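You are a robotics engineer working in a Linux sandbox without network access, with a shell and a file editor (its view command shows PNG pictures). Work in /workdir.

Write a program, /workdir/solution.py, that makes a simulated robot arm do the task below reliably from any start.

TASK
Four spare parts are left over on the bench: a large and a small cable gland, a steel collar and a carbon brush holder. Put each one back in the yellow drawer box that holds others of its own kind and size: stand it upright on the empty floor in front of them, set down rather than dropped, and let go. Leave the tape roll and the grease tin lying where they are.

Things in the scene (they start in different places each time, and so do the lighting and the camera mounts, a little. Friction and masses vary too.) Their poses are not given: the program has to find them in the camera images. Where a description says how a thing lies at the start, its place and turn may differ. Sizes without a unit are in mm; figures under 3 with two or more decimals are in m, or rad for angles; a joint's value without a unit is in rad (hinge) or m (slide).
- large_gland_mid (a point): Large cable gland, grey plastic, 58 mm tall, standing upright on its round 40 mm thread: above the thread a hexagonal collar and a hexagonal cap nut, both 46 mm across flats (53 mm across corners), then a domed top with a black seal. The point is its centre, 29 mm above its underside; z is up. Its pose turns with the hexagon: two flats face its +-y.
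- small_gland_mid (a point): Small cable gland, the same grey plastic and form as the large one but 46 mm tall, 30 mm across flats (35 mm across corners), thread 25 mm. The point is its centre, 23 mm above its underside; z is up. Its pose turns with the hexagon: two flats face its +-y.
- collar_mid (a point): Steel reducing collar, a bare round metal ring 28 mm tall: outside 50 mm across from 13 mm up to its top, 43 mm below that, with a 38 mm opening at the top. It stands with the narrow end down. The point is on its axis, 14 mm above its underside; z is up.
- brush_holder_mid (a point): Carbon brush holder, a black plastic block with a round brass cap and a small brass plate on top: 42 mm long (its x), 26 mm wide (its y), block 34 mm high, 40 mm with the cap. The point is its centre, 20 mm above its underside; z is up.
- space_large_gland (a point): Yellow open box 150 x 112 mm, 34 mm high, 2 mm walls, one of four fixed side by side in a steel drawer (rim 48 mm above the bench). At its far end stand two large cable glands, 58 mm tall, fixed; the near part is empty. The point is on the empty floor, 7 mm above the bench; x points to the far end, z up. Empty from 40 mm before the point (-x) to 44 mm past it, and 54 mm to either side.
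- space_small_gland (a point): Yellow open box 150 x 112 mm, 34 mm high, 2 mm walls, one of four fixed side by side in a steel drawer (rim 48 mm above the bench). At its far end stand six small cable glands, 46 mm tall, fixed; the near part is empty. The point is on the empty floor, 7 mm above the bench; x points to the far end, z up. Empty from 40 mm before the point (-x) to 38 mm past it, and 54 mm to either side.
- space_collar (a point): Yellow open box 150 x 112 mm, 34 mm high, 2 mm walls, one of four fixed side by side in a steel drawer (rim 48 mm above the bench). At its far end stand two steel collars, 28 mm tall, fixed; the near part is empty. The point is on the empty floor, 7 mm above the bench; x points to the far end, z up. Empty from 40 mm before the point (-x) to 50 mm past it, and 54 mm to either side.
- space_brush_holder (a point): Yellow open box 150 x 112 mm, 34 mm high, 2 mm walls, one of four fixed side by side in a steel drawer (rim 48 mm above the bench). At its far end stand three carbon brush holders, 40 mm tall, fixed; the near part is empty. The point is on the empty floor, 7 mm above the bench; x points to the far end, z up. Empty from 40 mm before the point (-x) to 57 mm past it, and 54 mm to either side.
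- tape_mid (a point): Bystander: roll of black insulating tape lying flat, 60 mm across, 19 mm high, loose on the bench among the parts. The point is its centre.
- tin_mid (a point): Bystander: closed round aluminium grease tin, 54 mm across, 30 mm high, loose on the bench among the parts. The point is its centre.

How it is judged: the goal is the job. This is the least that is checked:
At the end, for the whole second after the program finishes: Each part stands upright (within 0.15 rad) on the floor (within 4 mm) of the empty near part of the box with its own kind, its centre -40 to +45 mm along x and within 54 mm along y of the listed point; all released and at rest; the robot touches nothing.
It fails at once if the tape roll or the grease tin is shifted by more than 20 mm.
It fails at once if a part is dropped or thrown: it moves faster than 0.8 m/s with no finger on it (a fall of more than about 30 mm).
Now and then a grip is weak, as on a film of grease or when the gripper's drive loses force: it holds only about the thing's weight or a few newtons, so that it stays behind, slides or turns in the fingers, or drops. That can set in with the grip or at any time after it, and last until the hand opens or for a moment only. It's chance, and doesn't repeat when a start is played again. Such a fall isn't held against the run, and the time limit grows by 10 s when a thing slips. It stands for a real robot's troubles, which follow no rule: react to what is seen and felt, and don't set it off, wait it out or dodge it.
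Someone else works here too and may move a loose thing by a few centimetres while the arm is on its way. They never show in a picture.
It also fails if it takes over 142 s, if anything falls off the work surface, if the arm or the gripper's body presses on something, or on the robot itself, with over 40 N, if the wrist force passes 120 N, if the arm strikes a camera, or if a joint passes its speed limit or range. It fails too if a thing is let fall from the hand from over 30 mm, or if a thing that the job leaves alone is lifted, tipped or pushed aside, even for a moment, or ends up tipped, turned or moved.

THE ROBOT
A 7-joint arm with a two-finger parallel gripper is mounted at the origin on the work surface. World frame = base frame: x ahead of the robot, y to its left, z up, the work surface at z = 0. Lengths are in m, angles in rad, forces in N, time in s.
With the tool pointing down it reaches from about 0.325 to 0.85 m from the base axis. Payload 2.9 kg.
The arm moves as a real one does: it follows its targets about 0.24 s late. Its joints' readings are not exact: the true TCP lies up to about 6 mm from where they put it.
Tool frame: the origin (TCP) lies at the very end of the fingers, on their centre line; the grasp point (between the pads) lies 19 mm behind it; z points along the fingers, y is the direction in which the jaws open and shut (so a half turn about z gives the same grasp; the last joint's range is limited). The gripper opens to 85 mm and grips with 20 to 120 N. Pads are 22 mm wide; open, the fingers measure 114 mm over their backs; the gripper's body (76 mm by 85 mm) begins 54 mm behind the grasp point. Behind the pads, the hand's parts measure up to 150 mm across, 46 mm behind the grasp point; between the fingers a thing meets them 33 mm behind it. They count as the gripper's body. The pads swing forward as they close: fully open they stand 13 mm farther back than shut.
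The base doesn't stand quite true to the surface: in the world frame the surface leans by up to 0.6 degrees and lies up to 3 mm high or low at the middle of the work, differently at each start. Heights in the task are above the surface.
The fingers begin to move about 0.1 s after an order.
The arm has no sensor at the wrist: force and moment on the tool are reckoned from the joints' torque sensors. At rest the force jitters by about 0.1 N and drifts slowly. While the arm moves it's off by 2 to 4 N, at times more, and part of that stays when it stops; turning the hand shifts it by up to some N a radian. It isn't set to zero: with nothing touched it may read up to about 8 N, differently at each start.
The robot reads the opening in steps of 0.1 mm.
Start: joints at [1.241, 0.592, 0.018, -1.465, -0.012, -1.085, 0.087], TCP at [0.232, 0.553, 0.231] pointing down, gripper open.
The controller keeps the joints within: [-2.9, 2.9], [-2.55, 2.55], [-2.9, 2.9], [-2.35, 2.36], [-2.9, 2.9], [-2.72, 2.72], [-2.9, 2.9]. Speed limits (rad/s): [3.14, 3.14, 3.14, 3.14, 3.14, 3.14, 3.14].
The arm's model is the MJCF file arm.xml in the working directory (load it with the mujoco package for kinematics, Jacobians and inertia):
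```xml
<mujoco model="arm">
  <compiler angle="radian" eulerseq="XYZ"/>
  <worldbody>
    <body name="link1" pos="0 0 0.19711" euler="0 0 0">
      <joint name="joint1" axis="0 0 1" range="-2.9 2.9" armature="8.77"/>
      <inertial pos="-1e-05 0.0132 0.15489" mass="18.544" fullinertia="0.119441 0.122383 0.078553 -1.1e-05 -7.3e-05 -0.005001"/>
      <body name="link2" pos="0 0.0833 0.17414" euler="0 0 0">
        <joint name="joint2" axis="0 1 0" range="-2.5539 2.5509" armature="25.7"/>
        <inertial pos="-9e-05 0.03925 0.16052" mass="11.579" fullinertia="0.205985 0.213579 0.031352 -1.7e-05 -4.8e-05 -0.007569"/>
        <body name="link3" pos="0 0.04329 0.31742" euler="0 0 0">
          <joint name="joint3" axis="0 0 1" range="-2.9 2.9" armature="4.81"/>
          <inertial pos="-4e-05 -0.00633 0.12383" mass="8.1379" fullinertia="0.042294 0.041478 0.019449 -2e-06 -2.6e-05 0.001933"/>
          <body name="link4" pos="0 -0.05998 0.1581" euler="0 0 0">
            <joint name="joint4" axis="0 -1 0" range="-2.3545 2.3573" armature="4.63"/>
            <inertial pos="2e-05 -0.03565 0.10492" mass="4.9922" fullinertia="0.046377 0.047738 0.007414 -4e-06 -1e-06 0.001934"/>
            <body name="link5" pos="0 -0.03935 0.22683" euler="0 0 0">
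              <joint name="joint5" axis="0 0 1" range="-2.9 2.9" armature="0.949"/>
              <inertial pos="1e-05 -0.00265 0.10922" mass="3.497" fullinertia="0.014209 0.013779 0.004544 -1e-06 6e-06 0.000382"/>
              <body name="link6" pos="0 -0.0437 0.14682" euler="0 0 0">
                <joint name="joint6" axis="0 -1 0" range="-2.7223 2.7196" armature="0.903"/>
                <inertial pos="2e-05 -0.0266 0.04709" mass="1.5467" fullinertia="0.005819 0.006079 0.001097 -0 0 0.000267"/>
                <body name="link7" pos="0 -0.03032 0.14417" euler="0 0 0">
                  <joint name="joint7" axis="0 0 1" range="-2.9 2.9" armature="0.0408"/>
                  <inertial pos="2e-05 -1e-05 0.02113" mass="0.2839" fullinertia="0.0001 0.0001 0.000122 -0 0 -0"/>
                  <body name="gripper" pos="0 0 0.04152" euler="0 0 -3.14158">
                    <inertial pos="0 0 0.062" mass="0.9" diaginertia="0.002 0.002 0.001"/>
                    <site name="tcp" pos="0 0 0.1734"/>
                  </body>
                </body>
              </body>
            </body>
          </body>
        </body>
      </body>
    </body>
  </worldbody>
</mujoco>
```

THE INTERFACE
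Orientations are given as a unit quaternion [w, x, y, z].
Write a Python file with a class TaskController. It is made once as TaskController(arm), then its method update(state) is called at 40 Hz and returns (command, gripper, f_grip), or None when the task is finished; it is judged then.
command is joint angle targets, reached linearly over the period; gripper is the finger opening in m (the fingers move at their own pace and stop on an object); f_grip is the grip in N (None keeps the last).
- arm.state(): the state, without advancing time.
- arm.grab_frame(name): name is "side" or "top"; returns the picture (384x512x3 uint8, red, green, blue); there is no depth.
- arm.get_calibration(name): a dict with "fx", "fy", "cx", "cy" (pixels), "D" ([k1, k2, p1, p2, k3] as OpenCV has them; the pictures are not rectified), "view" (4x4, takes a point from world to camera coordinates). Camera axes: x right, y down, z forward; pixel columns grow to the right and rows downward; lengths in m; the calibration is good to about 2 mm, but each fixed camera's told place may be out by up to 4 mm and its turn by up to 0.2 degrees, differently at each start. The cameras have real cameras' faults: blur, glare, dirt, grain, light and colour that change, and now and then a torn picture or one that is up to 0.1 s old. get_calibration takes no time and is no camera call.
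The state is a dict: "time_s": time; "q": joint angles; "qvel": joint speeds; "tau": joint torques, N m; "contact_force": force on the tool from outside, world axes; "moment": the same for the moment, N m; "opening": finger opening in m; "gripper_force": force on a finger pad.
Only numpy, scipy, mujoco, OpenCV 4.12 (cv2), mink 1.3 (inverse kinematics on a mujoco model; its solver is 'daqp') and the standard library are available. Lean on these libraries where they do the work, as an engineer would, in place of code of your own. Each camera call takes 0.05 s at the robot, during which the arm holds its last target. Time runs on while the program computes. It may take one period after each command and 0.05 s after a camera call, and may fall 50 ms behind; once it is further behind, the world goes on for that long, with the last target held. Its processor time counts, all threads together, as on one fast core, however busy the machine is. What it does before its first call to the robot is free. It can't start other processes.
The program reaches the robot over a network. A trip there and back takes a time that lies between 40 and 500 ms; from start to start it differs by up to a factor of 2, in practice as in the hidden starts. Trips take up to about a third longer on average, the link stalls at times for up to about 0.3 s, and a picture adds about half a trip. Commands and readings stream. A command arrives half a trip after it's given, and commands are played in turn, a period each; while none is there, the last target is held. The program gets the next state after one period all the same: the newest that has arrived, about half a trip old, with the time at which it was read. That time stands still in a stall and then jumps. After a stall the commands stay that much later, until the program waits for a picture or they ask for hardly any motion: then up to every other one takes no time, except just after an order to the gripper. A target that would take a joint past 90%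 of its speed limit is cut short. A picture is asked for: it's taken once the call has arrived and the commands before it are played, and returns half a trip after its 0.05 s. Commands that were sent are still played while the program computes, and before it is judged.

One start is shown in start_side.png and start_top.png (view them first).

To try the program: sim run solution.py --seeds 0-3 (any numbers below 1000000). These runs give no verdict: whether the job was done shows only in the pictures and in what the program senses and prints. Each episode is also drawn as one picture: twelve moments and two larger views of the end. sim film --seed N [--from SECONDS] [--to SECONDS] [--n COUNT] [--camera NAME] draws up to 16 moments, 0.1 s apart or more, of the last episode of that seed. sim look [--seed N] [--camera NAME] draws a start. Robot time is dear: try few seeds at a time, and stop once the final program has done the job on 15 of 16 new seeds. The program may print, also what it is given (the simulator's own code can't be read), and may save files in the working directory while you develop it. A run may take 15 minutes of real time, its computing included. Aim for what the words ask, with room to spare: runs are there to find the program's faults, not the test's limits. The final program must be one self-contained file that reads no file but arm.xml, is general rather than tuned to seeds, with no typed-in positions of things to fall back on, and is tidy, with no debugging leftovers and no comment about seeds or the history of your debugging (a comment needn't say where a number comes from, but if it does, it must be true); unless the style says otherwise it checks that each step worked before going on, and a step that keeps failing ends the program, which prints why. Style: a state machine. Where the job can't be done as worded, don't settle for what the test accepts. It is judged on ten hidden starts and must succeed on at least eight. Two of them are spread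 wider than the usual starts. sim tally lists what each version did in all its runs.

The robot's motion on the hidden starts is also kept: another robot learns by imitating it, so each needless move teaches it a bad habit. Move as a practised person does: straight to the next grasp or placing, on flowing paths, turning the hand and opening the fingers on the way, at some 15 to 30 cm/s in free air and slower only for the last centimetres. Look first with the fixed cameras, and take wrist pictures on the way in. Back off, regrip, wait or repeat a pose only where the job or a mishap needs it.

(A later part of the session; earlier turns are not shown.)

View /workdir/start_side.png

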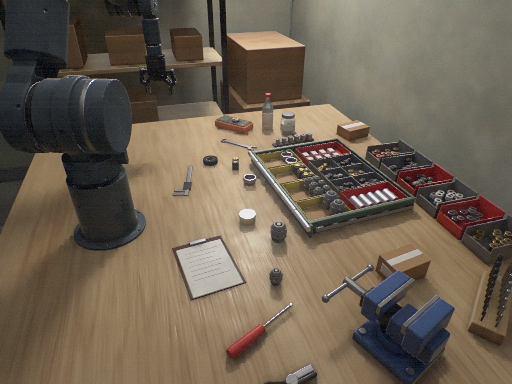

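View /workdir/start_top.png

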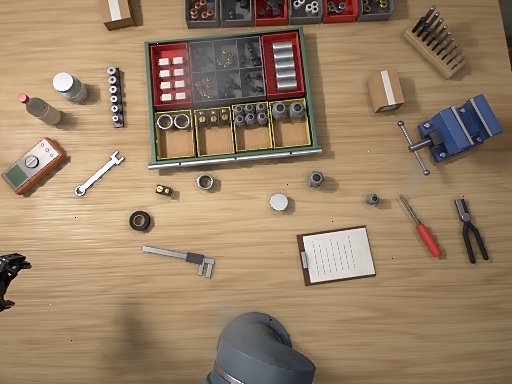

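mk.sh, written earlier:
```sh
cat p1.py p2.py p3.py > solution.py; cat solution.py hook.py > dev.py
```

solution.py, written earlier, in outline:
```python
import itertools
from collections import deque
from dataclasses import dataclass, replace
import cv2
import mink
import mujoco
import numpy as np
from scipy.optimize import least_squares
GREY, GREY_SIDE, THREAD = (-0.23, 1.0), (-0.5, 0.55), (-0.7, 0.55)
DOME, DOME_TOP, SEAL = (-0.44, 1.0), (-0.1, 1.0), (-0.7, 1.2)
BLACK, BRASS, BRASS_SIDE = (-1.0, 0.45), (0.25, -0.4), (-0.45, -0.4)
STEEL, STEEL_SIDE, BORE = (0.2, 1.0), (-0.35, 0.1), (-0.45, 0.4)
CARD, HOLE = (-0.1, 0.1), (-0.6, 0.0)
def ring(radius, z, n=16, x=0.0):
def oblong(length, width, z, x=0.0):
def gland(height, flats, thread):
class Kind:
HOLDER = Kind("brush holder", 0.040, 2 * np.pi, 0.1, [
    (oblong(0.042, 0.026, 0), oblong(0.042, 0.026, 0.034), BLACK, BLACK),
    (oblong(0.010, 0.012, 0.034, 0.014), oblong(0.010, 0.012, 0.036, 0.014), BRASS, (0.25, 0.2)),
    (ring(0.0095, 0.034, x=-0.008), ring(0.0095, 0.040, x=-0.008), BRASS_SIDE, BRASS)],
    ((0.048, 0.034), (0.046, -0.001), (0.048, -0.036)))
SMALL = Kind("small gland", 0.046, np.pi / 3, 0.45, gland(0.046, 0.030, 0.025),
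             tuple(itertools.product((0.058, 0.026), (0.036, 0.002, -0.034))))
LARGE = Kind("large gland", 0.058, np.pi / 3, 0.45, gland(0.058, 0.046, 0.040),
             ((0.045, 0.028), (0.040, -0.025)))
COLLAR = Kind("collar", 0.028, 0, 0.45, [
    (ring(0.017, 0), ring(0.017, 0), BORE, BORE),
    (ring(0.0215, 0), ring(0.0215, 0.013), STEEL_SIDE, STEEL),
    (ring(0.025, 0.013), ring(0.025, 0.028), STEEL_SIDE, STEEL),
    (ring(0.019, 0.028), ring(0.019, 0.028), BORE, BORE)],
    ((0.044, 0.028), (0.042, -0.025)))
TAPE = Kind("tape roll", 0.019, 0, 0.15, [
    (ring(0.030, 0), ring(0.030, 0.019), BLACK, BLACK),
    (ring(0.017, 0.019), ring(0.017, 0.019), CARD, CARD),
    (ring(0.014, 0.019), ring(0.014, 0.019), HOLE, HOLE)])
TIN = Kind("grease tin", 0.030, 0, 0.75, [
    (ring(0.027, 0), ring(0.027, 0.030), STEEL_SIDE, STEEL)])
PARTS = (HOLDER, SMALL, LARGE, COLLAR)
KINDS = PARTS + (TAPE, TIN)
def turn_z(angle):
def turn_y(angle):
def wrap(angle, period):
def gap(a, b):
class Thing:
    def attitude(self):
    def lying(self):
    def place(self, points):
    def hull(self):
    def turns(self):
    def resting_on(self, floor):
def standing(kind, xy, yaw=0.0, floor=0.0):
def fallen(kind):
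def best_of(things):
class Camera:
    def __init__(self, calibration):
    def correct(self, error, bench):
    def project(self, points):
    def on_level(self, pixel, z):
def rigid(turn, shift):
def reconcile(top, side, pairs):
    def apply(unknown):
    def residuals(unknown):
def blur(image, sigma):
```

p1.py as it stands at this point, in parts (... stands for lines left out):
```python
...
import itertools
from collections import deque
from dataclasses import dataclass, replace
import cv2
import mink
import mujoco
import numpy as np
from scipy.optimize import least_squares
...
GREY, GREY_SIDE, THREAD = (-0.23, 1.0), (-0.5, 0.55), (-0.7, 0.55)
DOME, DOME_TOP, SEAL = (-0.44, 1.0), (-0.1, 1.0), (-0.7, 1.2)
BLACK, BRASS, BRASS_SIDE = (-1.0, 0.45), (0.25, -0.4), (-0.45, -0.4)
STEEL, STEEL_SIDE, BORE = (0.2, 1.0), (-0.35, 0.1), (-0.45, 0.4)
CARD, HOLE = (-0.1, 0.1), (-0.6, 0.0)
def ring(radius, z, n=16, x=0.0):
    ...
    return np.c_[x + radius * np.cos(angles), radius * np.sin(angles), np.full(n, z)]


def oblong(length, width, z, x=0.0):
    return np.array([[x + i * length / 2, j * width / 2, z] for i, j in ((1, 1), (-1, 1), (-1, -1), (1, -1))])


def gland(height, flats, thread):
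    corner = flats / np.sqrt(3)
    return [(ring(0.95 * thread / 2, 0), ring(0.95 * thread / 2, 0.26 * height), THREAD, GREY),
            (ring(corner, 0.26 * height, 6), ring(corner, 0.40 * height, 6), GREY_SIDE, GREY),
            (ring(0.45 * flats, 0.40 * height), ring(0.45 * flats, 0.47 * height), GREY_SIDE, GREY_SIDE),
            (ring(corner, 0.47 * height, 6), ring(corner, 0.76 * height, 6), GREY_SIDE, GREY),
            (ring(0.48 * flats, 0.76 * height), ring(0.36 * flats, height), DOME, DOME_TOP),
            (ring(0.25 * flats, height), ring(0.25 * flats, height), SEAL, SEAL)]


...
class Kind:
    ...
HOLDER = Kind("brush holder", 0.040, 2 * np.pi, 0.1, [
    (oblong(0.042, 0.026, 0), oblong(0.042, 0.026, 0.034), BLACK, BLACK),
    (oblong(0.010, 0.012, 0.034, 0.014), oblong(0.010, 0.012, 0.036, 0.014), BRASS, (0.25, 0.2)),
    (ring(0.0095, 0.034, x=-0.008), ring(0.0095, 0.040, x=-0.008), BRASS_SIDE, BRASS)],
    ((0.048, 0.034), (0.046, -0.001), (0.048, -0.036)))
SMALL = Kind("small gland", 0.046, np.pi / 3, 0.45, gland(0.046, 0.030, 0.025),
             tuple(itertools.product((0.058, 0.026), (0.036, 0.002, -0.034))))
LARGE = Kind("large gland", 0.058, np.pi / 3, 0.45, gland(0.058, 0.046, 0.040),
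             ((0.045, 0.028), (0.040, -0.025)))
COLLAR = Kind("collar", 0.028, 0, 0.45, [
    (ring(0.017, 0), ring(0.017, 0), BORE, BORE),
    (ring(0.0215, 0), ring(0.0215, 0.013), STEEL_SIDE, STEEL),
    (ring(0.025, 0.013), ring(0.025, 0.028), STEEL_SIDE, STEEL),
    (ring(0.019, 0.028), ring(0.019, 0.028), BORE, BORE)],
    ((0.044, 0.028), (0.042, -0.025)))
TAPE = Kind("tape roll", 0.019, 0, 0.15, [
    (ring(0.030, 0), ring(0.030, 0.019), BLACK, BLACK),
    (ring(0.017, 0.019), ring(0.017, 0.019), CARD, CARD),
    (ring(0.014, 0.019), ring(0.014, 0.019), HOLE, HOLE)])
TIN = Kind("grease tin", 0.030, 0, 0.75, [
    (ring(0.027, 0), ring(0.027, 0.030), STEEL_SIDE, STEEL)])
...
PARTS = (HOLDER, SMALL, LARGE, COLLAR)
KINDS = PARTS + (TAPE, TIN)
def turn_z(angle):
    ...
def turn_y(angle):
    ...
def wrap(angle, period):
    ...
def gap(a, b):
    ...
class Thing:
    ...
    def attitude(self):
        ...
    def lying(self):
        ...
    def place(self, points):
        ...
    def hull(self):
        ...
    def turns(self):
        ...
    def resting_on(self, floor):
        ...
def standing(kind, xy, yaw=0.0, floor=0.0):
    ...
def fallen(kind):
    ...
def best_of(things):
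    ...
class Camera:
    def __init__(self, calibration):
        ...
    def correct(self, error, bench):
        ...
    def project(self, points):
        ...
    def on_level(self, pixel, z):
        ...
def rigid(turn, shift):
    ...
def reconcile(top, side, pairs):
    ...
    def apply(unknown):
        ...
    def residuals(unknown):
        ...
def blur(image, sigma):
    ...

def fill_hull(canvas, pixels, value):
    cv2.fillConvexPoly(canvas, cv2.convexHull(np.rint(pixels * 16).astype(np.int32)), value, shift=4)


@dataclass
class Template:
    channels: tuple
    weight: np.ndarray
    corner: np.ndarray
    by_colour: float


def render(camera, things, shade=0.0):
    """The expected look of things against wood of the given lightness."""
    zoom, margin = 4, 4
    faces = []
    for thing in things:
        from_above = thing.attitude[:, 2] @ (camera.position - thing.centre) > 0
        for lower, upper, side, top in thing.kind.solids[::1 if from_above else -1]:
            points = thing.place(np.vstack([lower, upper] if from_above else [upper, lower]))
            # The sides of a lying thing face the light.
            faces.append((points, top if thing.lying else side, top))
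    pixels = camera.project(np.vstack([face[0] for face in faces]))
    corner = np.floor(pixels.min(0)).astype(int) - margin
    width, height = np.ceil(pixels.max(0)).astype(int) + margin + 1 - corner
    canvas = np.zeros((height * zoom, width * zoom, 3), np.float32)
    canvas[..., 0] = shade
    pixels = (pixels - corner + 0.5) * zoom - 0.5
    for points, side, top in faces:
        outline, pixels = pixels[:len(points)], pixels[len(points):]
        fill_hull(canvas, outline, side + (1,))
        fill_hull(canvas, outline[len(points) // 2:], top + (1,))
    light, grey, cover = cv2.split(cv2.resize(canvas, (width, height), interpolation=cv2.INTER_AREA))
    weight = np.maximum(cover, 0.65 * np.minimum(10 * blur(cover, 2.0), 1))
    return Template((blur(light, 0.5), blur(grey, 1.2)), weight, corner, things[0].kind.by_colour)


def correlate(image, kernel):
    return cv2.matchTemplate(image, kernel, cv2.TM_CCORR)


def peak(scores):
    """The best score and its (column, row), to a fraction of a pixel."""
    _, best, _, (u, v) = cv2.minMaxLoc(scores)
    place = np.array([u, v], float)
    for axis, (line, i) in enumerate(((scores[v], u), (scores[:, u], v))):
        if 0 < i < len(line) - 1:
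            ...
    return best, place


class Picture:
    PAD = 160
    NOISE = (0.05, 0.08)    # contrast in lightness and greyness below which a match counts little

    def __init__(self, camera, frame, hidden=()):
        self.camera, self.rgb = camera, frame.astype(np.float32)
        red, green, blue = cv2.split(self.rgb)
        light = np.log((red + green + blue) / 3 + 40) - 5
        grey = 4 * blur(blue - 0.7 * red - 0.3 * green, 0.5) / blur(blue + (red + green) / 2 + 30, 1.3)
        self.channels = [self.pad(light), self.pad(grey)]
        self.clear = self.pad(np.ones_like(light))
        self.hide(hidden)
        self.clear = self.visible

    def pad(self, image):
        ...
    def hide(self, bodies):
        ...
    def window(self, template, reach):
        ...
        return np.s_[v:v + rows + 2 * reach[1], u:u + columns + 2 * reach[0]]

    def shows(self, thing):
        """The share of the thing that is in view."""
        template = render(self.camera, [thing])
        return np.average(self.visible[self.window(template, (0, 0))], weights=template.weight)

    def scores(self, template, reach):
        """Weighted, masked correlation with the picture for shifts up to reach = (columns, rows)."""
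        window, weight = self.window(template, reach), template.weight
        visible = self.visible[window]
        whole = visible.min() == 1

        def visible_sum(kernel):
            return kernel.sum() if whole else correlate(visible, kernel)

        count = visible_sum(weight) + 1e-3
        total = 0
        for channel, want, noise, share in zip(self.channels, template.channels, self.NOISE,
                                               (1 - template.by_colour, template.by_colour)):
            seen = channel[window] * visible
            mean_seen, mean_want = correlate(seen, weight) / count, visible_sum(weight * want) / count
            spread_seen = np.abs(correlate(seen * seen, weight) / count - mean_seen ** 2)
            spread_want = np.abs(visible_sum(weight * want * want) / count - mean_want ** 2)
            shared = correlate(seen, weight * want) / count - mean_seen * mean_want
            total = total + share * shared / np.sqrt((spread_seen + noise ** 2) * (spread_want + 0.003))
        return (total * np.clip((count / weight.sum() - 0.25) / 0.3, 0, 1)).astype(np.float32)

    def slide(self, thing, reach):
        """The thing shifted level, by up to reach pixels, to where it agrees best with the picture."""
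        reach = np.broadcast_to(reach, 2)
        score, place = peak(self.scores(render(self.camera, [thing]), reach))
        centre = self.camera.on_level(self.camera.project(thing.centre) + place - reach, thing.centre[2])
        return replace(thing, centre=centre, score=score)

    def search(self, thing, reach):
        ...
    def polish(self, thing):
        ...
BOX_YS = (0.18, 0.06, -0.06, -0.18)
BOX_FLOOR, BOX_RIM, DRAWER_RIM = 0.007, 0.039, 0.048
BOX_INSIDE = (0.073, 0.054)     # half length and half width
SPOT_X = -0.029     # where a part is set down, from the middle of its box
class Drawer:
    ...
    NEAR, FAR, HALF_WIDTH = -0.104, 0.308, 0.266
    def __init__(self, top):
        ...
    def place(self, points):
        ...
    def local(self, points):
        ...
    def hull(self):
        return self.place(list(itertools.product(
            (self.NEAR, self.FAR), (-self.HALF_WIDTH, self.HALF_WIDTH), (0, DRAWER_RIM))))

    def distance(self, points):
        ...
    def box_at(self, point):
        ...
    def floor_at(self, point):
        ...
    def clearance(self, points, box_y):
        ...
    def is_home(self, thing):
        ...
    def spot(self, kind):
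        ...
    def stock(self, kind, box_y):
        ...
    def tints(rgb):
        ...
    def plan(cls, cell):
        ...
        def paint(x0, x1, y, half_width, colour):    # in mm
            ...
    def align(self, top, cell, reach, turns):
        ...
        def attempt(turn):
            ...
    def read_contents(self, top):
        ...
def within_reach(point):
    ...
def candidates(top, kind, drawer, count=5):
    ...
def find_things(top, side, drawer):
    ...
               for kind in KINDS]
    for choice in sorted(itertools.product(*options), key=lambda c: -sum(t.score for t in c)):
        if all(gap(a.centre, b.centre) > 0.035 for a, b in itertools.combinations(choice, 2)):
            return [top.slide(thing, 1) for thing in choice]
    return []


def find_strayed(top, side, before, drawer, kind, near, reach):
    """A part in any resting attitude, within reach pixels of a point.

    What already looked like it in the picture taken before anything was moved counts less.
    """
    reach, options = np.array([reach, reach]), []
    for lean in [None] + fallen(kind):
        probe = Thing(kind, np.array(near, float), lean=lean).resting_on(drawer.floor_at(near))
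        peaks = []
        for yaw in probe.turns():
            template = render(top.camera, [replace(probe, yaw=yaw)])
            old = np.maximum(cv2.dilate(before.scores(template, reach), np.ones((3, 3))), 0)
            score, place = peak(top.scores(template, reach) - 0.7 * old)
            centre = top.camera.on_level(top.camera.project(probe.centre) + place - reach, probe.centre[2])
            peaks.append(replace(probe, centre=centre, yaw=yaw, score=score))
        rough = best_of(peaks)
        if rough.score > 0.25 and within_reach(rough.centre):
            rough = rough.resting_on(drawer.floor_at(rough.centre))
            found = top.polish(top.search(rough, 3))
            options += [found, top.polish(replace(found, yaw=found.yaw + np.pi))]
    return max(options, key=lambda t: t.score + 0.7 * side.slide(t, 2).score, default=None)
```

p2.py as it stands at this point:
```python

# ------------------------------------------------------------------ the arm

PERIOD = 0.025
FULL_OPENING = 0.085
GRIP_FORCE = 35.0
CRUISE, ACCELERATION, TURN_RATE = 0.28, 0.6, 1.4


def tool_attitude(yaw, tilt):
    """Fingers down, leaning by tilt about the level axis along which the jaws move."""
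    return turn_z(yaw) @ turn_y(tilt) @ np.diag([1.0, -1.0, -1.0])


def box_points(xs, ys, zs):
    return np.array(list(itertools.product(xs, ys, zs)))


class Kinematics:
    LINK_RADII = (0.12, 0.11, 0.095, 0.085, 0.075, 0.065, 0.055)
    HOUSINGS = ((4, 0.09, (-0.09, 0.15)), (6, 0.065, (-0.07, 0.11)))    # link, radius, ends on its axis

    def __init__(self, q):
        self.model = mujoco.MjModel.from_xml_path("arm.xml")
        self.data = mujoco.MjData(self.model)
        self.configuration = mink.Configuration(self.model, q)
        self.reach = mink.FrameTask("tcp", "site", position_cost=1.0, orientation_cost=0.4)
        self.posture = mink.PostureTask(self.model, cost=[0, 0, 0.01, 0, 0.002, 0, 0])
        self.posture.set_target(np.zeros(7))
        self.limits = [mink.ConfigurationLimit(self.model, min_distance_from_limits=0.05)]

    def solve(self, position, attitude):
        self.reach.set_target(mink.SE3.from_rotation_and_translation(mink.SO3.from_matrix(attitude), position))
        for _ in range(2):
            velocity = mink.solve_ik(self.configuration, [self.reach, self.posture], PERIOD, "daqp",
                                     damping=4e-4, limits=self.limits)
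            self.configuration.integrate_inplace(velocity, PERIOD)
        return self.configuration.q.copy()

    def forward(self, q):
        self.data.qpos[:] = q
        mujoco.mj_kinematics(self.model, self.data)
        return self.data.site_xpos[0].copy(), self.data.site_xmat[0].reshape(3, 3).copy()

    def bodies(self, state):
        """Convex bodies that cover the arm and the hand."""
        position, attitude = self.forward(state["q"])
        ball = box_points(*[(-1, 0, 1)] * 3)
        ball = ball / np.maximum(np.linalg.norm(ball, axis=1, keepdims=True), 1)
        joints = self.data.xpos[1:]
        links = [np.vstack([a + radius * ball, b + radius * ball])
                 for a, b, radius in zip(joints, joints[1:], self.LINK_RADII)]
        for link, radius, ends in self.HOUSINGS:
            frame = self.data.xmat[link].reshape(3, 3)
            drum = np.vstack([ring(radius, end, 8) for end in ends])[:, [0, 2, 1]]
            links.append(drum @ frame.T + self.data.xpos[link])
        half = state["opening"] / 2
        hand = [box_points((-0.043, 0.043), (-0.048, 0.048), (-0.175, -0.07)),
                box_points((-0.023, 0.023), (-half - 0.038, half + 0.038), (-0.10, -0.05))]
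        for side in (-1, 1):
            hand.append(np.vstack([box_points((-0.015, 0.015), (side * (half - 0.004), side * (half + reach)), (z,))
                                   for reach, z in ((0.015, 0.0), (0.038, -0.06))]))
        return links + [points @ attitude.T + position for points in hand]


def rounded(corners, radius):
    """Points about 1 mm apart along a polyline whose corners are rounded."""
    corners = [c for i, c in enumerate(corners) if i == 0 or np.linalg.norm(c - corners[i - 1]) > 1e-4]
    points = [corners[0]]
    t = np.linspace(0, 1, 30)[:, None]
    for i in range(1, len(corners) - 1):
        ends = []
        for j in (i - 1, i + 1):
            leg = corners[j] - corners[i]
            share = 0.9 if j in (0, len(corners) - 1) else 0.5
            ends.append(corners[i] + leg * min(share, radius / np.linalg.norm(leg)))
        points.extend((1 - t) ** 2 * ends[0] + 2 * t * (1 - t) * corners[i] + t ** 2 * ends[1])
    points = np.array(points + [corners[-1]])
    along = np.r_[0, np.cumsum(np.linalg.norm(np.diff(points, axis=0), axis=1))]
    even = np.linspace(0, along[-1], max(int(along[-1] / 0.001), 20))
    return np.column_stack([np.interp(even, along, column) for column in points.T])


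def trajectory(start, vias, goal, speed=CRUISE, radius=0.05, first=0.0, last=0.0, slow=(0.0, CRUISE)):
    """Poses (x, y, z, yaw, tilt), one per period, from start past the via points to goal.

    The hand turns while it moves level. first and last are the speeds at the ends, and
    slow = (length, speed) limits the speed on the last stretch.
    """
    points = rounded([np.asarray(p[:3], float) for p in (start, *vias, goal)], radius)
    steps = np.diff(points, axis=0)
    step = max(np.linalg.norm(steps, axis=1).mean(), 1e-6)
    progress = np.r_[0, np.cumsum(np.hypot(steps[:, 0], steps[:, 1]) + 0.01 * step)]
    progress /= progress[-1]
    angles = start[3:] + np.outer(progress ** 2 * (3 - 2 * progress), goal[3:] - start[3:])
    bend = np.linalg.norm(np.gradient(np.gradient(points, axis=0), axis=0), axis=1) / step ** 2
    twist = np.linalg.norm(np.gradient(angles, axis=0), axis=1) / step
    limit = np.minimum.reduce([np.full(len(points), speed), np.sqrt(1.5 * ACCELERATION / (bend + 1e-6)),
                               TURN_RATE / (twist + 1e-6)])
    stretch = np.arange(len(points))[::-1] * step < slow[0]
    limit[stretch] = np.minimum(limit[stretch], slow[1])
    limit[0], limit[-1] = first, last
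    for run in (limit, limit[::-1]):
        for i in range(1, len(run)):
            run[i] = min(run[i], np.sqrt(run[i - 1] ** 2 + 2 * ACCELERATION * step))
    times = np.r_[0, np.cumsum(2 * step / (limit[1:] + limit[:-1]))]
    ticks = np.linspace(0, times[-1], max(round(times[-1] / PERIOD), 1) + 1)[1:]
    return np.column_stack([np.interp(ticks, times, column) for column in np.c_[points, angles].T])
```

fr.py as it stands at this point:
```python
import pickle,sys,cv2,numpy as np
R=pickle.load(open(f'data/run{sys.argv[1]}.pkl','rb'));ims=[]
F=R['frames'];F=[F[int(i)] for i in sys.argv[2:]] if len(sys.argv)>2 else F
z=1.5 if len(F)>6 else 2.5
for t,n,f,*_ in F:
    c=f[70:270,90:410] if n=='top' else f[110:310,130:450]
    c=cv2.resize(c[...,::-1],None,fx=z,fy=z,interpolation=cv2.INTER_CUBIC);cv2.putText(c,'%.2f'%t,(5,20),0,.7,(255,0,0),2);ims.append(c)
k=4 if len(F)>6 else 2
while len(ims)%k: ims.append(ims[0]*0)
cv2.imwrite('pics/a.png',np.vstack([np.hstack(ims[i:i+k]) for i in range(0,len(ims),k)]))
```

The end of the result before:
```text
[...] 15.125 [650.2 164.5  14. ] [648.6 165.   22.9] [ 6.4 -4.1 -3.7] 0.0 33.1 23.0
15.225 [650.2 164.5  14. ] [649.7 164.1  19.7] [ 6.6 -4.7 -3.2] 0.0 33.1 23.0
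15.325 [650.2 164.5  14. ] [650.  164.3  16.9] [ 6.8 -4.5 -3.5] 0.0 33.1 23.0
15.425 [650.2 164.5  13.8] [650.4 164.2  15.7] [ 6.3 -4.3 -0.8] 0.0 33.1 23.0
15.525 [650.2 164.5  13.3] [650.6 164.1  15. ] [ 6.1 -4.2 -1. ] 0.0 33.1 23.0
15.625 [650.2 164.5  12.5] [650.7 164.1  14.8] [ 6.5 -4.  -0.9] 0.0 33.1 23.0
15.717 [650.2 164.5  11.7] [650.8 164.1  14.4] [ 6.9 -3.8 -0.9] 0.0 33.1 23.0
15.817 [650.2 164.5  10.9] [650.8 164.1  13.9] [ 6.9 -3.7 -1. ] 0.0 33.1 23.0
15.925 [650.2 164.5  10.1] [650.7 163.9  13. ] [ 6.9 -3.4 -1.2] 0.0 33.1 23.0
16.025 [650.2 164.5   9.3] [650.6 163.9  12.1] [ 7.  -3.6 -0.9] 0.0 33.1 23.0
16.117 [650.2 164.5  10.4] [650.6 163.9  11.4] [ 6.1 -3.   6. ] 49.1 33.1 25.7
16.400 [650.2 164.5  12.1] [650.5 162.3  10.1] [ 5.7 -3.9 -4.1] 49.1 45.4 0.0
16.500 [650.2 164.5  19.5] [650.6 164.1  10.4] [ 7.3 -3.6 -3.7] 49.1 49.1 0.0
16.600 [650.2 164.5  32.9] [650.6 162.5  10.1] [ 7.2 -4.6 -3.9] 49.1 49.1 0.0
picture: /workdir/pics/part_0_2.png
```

```bash
cd /workdir; python3 - <<'E'
import pickle,cv2,numpy as np
rows=[]
for id,(u,v) in(('1.105186',(290,166)),('1.126161',(295,178))):
    R=pickle.load(open(f'data/run{id}.pkl','rb'));r=[]
    for t,n,f,*_ in R['frames']:
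        if n=='side' and (t<1 or t>17): r.append(cv2.resize(f[v-22:v+22,u-30:u+20,::-1],None,fx=9,fy=9,interpolation=cv2.INTER_CUBIC))
    rows.append(np.hstack(r[:4]))
for s in(0,2):
    im=cv2.imread(f'pics/film_12_{s}.png')[675:]
    rows.append(np.hstack([cv2.resize(im[130:220,200:350],None,fx=6,fy=6,interpolation=cv2.INTER_CUBIC),cv2.resize(im[160:250,880:1030],None,fx=6,fy=6,interpolation=cv2.INTER_CUBIC)]))
cv2.imwrite('pics/b.png',np.vstack(rows))
E
```

View /workdir/pics/b.png

View /workdir/pics/part_0_2.png

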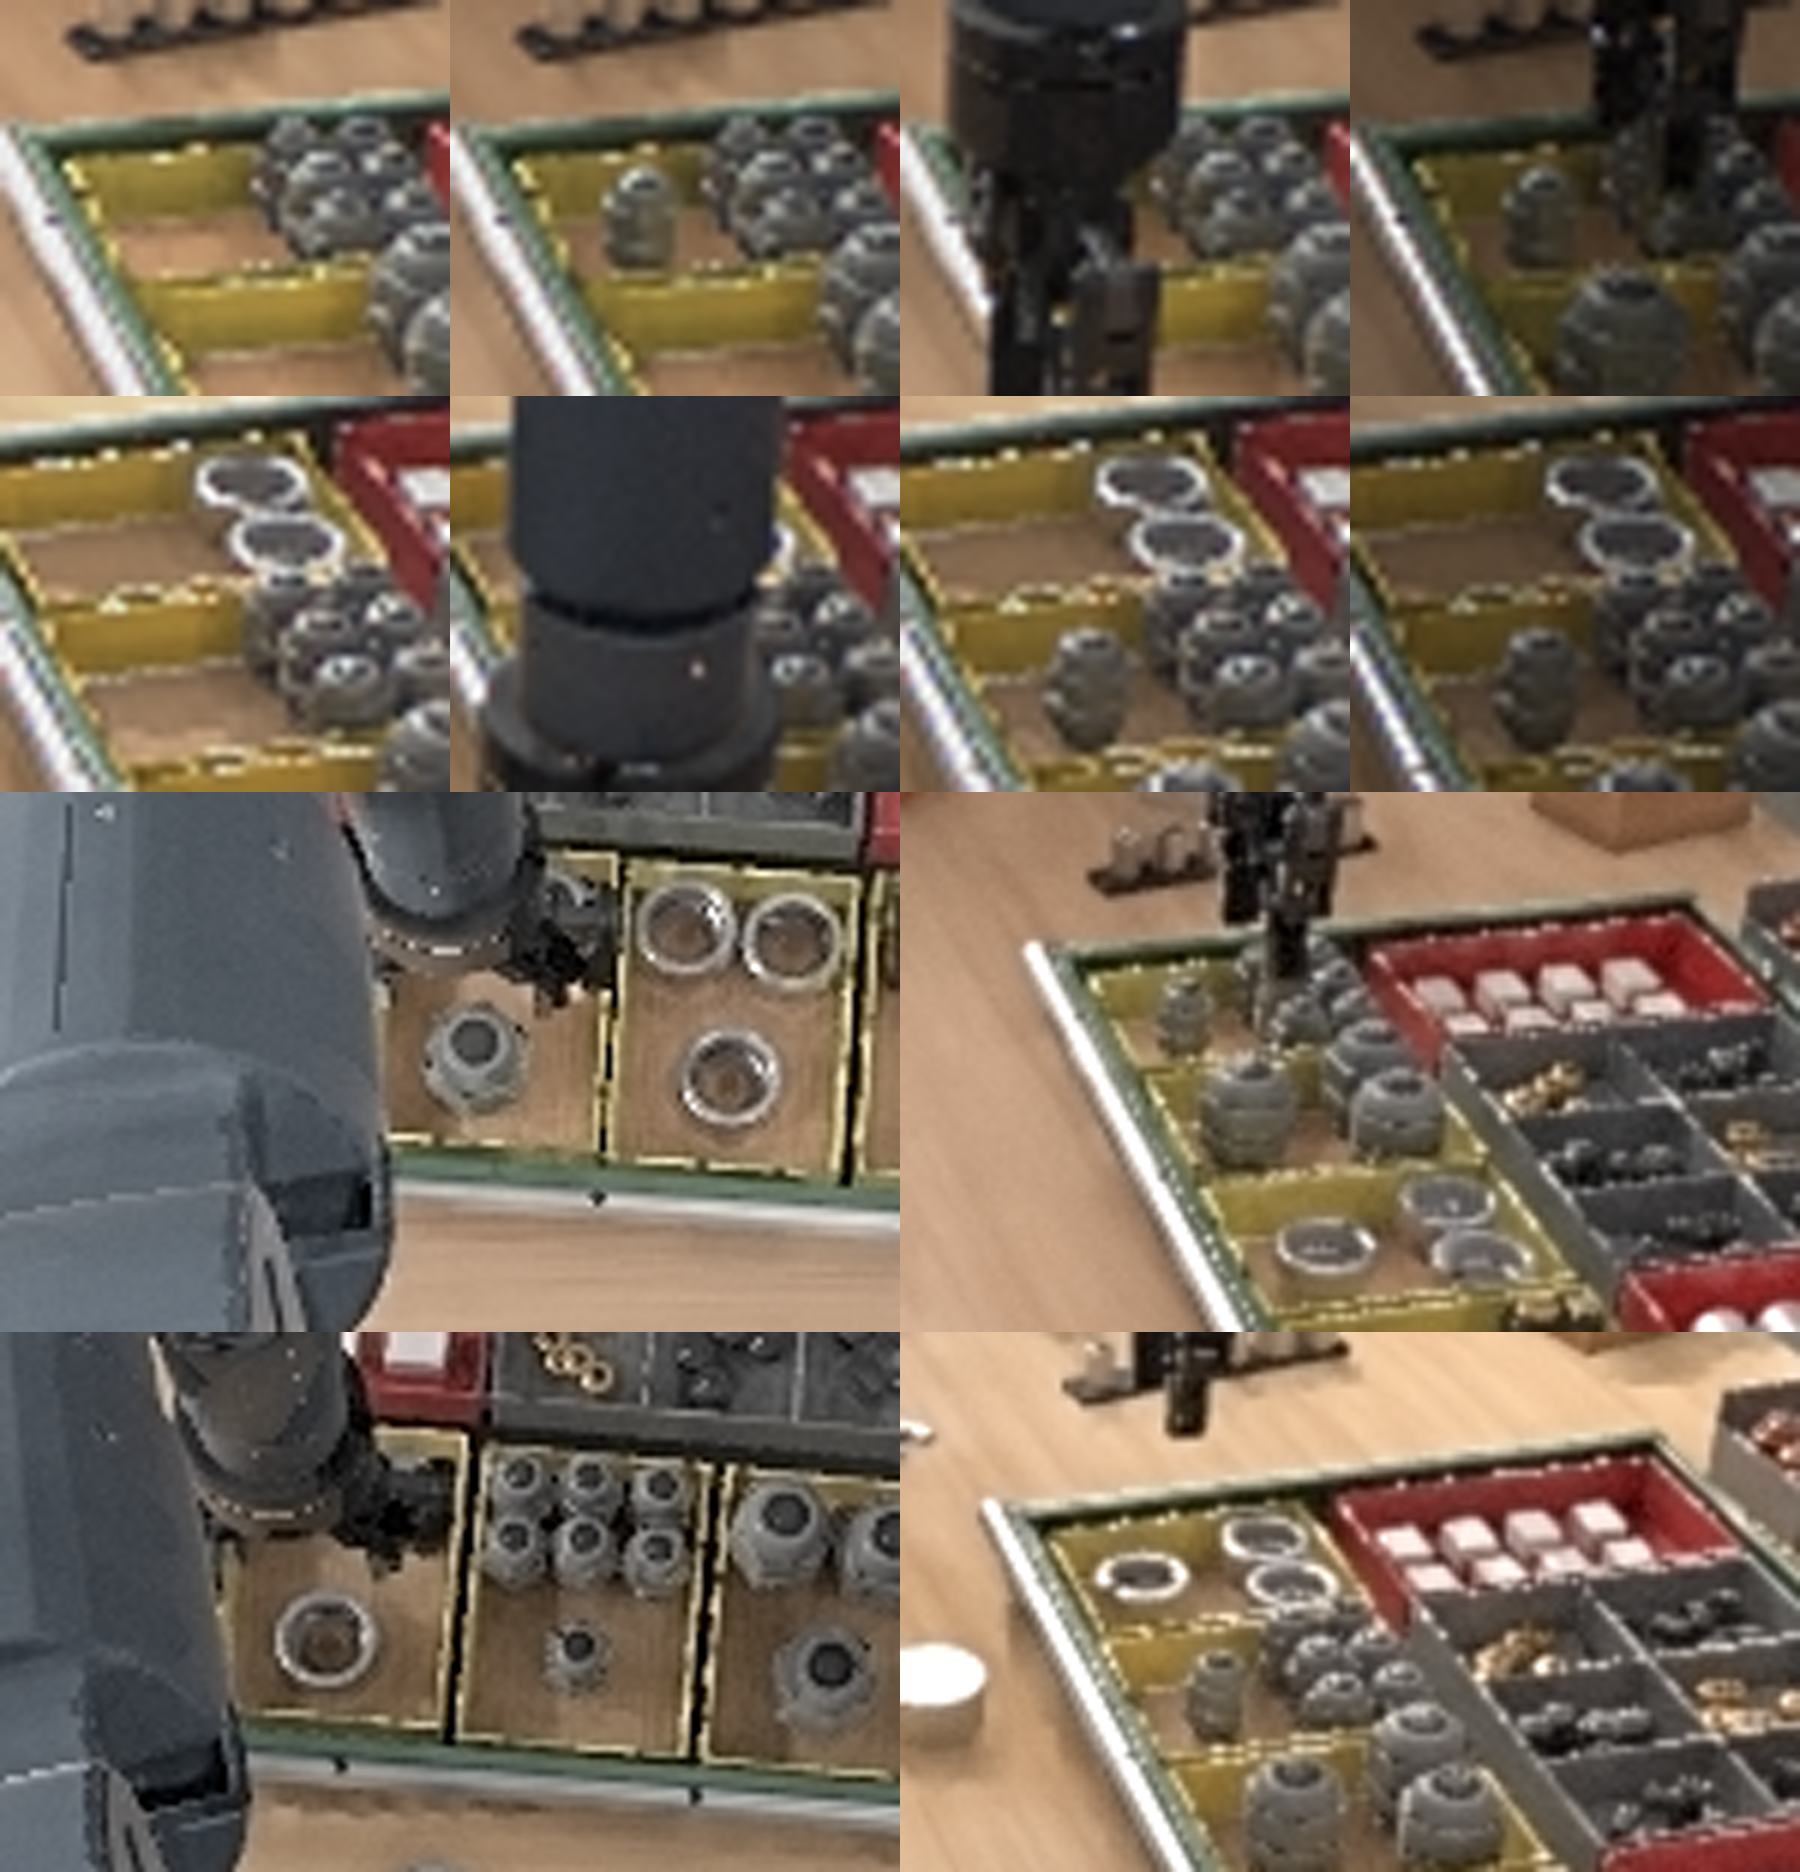

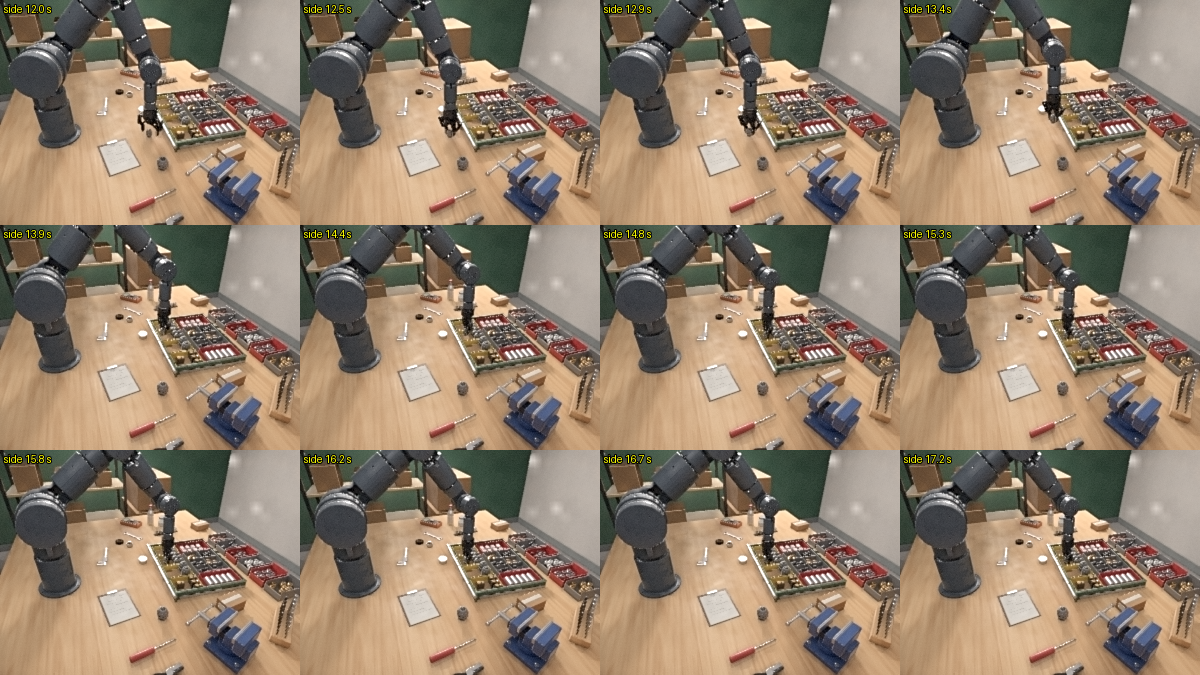

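```bash
cd /workdir; python3 - <<'E'
s=open('p1.py').read()
def rep(a,b):
    global s
    assert a in s,a
    s=s.replace(a,b)
rep("    channels: tuple\n    weight","    channels: tuple     # lightness and greyness\n    covers: tuple       # how much of each pixel the things fill, as blurred in each channel\n    weight")
rep("return Template((blur(light, 0.5), blur(grey, 1.2)), weight, corner, things[0].kind.by_colour)",
"return Template((blur(light, 0.5), blur(grey, 1.2)), (blur(cover, 0.5), blur(cover, 1.2)),\n                    weight, corner, things[0].kind.by_colour)")
rep("def __init__(self, camera, frame, hidden=()):\n        self.camera, self.rgb = camera, frame.astype(np.float32)","def __init__(self, camera, frame, hidden=(), backdrop=None):\n        self.camera, self.rgb, self.backdrop = camera, frame.astype(np.float32), backdrop")
a=s.index("    def scores(self");b=s.index("    def slide(self")
s=s[:a]+'''    def emptied(self, things, drawer):
        """The channels with the things painted out and the wood at zero: a backdrop for later pictures."""
        mask = np.zeros(self.clear.shape, np.uint8)
        for thing in things:
            fill_hull(mask, self.camera.project(thing.hull()) + self.PAD, 1)
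        mask = cv2.dilate(mask, np.ones((5, 5)))
        bench = box_points(np.linspace(0.33, 0.6, 12), np.linspace(-0.4, 0.4, 20), (0,))
        u, v = self.camera.project(bench[drawer.distance(bench) > 0.03]).astype(int).T + self.PAD
        # Inpainting works on the scale of grey levels.
        return [cv2.inpaint((channel - np.median(channel[v, u])) * 100, mask, 2, cv2.INPAINT_NS) / 100
                for channel in self.channels]

    def scores(self, template, reach):
        """Weighted, masked correlation with the picture for shifts up to reach = (columns, rows).

        With a backdrop, what has changed in the picture is compared with what the things would change.
        """
        window, weight = self.window(template, reach), template.weight
        visible = self.visible[window]
        whole = visible.min() == 1

        def total(image, kernel):
            if image is visible and whole:
                return (weight * kernel).sum()
            return cv2.matchTemplate(image, weight * kernel, cv2.TM_CCORR)

        count = total(visible, 1) + 1e-3
        score = 0
        for k, share in enumerate((1 - template.by_colour, template.by_colour)):
            seen, want, cover = self.channels[k][window] * visible, template.channels[k], template.covers[k]
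            sum_want, sum_square, shared = total(visible, want), total(visible, want * want), 0
            if self.backdrop:
                behind = self.backdrop[k][window] * visible
                seen = seen - behind
                sum_want = sum_want - total(behind, cover)
                sum_square = sum_square - 2 * total(behind, want * cover) + total(behind * behind, cover * cover)
                shared = -total(seen * behind, cover)
            mean_seen, mean_want = total(seen, 1) / count, sum_want / count
            spread_seen = np.abs(total(seen * seen, 1) / count - mean_seen ** 2) + self.NOISE[k] ** 2
            spread_want = np.abs(sum_square / count - mean_want ** 2) + 0.003
            shared = (shared + total(seen, want)) / count - mean_seen * mean_want
            score = score + share * shared / np.sqrt(spread_seen * spread_want)
        return (score * np.clip((count / weight.sum() - 0.25) / 0.3, 0, 1)).astype(np.float32)

'''+s[b:]
rep('''def correlate(image, kernel):
    return cv2.matchTemplate(image, kernel, cv2.TM_CCORR)


''','')
rep('''def gland(''','''def box_points(xs, ys, zs):
    return np.array(list(itertools.product(xs, ys, zs)))


def gland(''')
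rep('''        return self.place(list(itertools.product(
            (self.NEAR, self.FAR), (-self.HALF_WIDTH, self.HALF_WIDTH), (0, DRAWER_RIM))))''','''        return self.place(box_points((self.NEAR, self.FAR), (-self.HALF_WIDTH, self.HALF_WIDTH), (0, DRAWER_RIM)))''')
a=s.index("def find_strayed")
s=s[:a]+'''def find_strayed(top, side, drawer, kind, near, reach):
    """A part in any resting attitude, within reach pixels of a point."""
    options = []
    for lean in [None] + fallen(kind):
        rough = top.search(Thing(kind, np.array(near, float), lean=lean).resting_on(drawer.floor_at(near)), reach)
        if rough.score > 0.25 and within_reach(rough.centre):
            found = top.polish(top.search(rough.resting_on(drawer.floor_at(rough.centre)), 3))
            options += [found, top.polish(replace(found, yaw=found.yaw + np.pi))]
    return max(options, key=lambda t: t.score + side.slide(t, 2).score, default=None)

'''
open('p1.py','w').write(s)
s=open('p2.py').read()
rep('''def box_points(xs, ys, zs):
    return np.array(list(itertools.product(xs, ys, zs)))


''','')
open('p2.py','w').write(s)
E
sh mk.sh; cat > t6.py <<'E'
from solution import *
import pickle,time,sys
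np.set_printoptions(suppress=True)
def setup(id):
    R=pickle.load(open(f'data/run{id}.pkl','rb'));F=R['frames'];K=Kinematics(F[0][3]['q']);C={n:Camera(R['cal'][n]) for n in('top','side')}
    top,side=Picture(C['top'],F[0][2]),Picture(C['side'],F[1][2]);dr=Drawer(top);dr.read_contents(top);th=find_things(top,side,dr)
    reconcile(top.camera,side.camera,[p for p in[(t,side.slide(t,5)) for t in th] if p[1].score>.55]);dr.align(top,.002,.012,np.arange(-.02,.021,.01));th=[top.slide(t,4) for t in th]
    B={'top':top.emptied(th,dr),'side':side.emptied(th,dr)}
    return R,[(f[0],f[1],Picture(C[f[1]],f[2],K.bodies(f[4]),B[f[1]])) for f in F],dr,Scene(dr,th,top)
if __name__=='__main__':
  for id in('1.105186','1.127481','1.126161','1.133598'):
    R,P,dr,sc=setup(id);print(id,[round(float(p.slide(t,2).score),2) for _,_,p in P[:2] for t in sc.things.values()])
    for k in PARTS: sc.things[k]=standing(k,dr.spot(k),dr.yaw,.007)
    for k in PARTS:
        o=''
        for t,n,p in P[2:]:
            th=sc.things[k];p.hide(sc.in_front_of(th,p.camera))
            if p.shows(th)<.6: continue
            s=p.search(th,5)
            if s.score>.3: o+=' | %s %.2f/%.2f %s'%(n[0],s.score,p.search(replace(th,lean=fallen(k)[0]).resting_on(.007),6).score,((s.centre-th.centre)[:2]*1e3).round().astype(int))
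            else: o+=' %.2f'%s.score
        print(' ',k.name,o)
  R,P,dr,sc=setup('1.1274');t0=time.time()
  for r in(45,110):
    f=find_strayed(P[13][2],P[14][2],dr,SMALL,dr.spot(SMALL),r);print(f.centre,f.yaw,f.lean,f.score,time.time()-t0)
E
python3 t6.py
```

```text
1.105186 [0.82, 0.84, 0.76, 0.7, 0.89, 0.89, 0.83, 0.85, 0.81, 0.78, 0.81, 0.87]
  brush holder  | s 0.83/0.76 [-1  6] | t 0.67/0.55 [-1  4] | s 0.85/0.77 [-1  6] | t 0.67/0.53 [-1  4] | s 0.85/0.77 [-1  6] | s 0.84/0.78 [-1  6]
  small gland  0.22 0.11 | s 0.81/0.68 [1 4] | s 0.78/0.68 [1 4]
  large gland  0.10 0.04 0.04 | s 0.82/0.68 [1 1]
  collar  0.12 0.04 0.05 | s 0.77/0.52 [2 2] | s 0.77/0.52 [2 2]
1.127481 [0.7, 0.81, 0.86, 0.81, 0.88, 0.88, 0.83, 0.75, 0.89, 0.64, 0.85, 0.85]
  brush holder  | s 0.30/0.31 [-6 49] | s 0.87/0.87 [-4  9] | t 0.80/0.53 [-5  8] | s 0.88/0.87 [-4  9]
  small gland  0.14 0.04 0.08 | s 0.80/0.73 [3 4] | s 0.83/0.77 [2 3] | t 0.75/0.65 [-1  3] | s 0.84/0.78 [1 3]
  large gland  0.02 0.01 0.21 | s 0.86/0.74 [-4  7] | t 0.80/0.69 [-3  8] | s 0.87/0.74 [-4  7] | s 0.86/0.74 [-4  7] | t 0.79/0.69 [-3  8] | t 0.81/0.70 [-3  8] | s 0.87/0.74 [-4  7]
  collar  0.02 0.08 0.13 0.07 0.10 | s 0.88/0.70 [1 0] | t 0.84/0.50 [0 2] | s 0.90/0.68 [1 0]
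1.126161 [0.71, 0.83, 0.77, 0.77, 0.85, 0.91, 0.8, 0.87, 0.86, 0.77, 0.9, 0.89]
  brush holder  0.08 | s 0.83/0.71 [0 7] | t 0.67/0.38 [0 5] | s 0.82/0.71 [-1  6] | t 0.66/0.34 [0 5] | s 0.83/0.71 [0 7] | s 0.83/0.71 [0 7] | s 0.82/0.69 [0 7]
  small gland  0.06 | s 0.81/0.59 [3 6] | s 0.81/0.60 [3 5] | s 0.81/0.59 [3 5]
  large gland  0.04 0.06 0.25 | s 0.82/0.63 [0 2] | s 0.83/0.64 [0 2] | s 0.84/0.66 [1 2]
  collar  0.05 0.05 0.15 | s 0.82/0.57 [0 8]
1.133598 [0.71, 0.85, 0.8, 0.73, 0.91, 0.92, 0.86, 0.84, 0.48, 0.86, 0.88, 0.93]
  brush holder  0.29 | s 0.83/0.76 [-1  2] | t 0.66/0.38 [-2  1] | s 0.82/0.74 [-1  2] | s 0.83/0.77 [-1  2] | t 0.68/0.36 [-2  1] | t 0.70/0.35 [-2  1] | s 0.85/0.77 [-1  3]
  small gland  0.16 0.12 | t 0.79/0.52 [3 0] | s 0.84/0.72 [4 5] | s 0.84/0.70 [4 5] | t 0.80/0.52 [3 0] | t 0.76/0.49 [3 0] | s 0.83/0.72 [4 6]
  large gland  | s 0.31/0.26 [17 -8] 0.13 0.17 | s 0.34/0.38 [26 18] | s 0.78/0.70 [6 4] | t 0.76/0.50 [5 1] | s 0.80/0.70 [6 3]
  collar  0.29 0.29 | s 0.75/0.59 [-2  6] | s 0.76/0.60 [-2  7] | t 0.77/0.44 [-3  2] | s 0.76/0.60 [-2  6]
[0.5715342  0.03065564 0.03      ] 3.5833593653830644 [[-1.  0.  0.]
 [ 0.  1.  0.]
 [-0.  0. -1.]] 0.5739427 0.18209457397460938
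[ 0.44609261 -0.16621131  0.023     ] -0.25999999046325684 None 0.584858 0.5294756889343262
```

```bash
cd /workdir; cat > t7.py <<'E'
from t6 import *
R,P,dr,sc=setup('1.1274');top,side=P[13][2],P[14][2];ims=[]
for lean in [None]+fallen(SMALL):
    r=top.search(Thing(SMALL,dr.spot(SMALL),lean=lean).resting_on(.007),12)
    for f in (top.polish(r),top.polish(replace(r,yaw=r.yaw+np.pi))):
        print(f.centre.round(3),round(f.yaw,2),f.lying,f.score,side.slide(f,2).score)
        col=[]
        for p in(top,side):
          T=render(p.camera,[f]);w=p.window(T,(0,0))
          a=np.vstack([np.hstack([T.channels[k]-T.covers[k]*p.backdrop[k][w],(lambda d:d-np.median(d))(p.channels[k][w]-p.backdrop[k][w])]) for k in(0,1)])
          col.append(cv2.resize(np.clip(128+100*a,0,255).astype(np.uint8),(300,300),interpolation=cv2.INTER_CUBIC))
        ims.append(np.vstack(col))
cv2.imwrite('pics/a.png',np.hstack(ims))
E
python3 t7.py
```

View /workdir/pics/a.png

```text
[0.518 0.148 0.03 ] 0.61 False 0.4646149 0.5825927257537842
[0.518 0.148 0.03 ] 3.75 False 0.4646149 0.5825927257537842
[0.524 0.139 0.022] 5.33 True 0.5449092 0.55458224
[0.523 0.14  0.022] 8.39 True 0.49134672 0.5801044
[0.522 0.147 0.03 ] 0.26 False 0.5521058 0.5771447
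[0.522 0.147 0.03 ] 3.4 False 0.5521058 0.5771447
```

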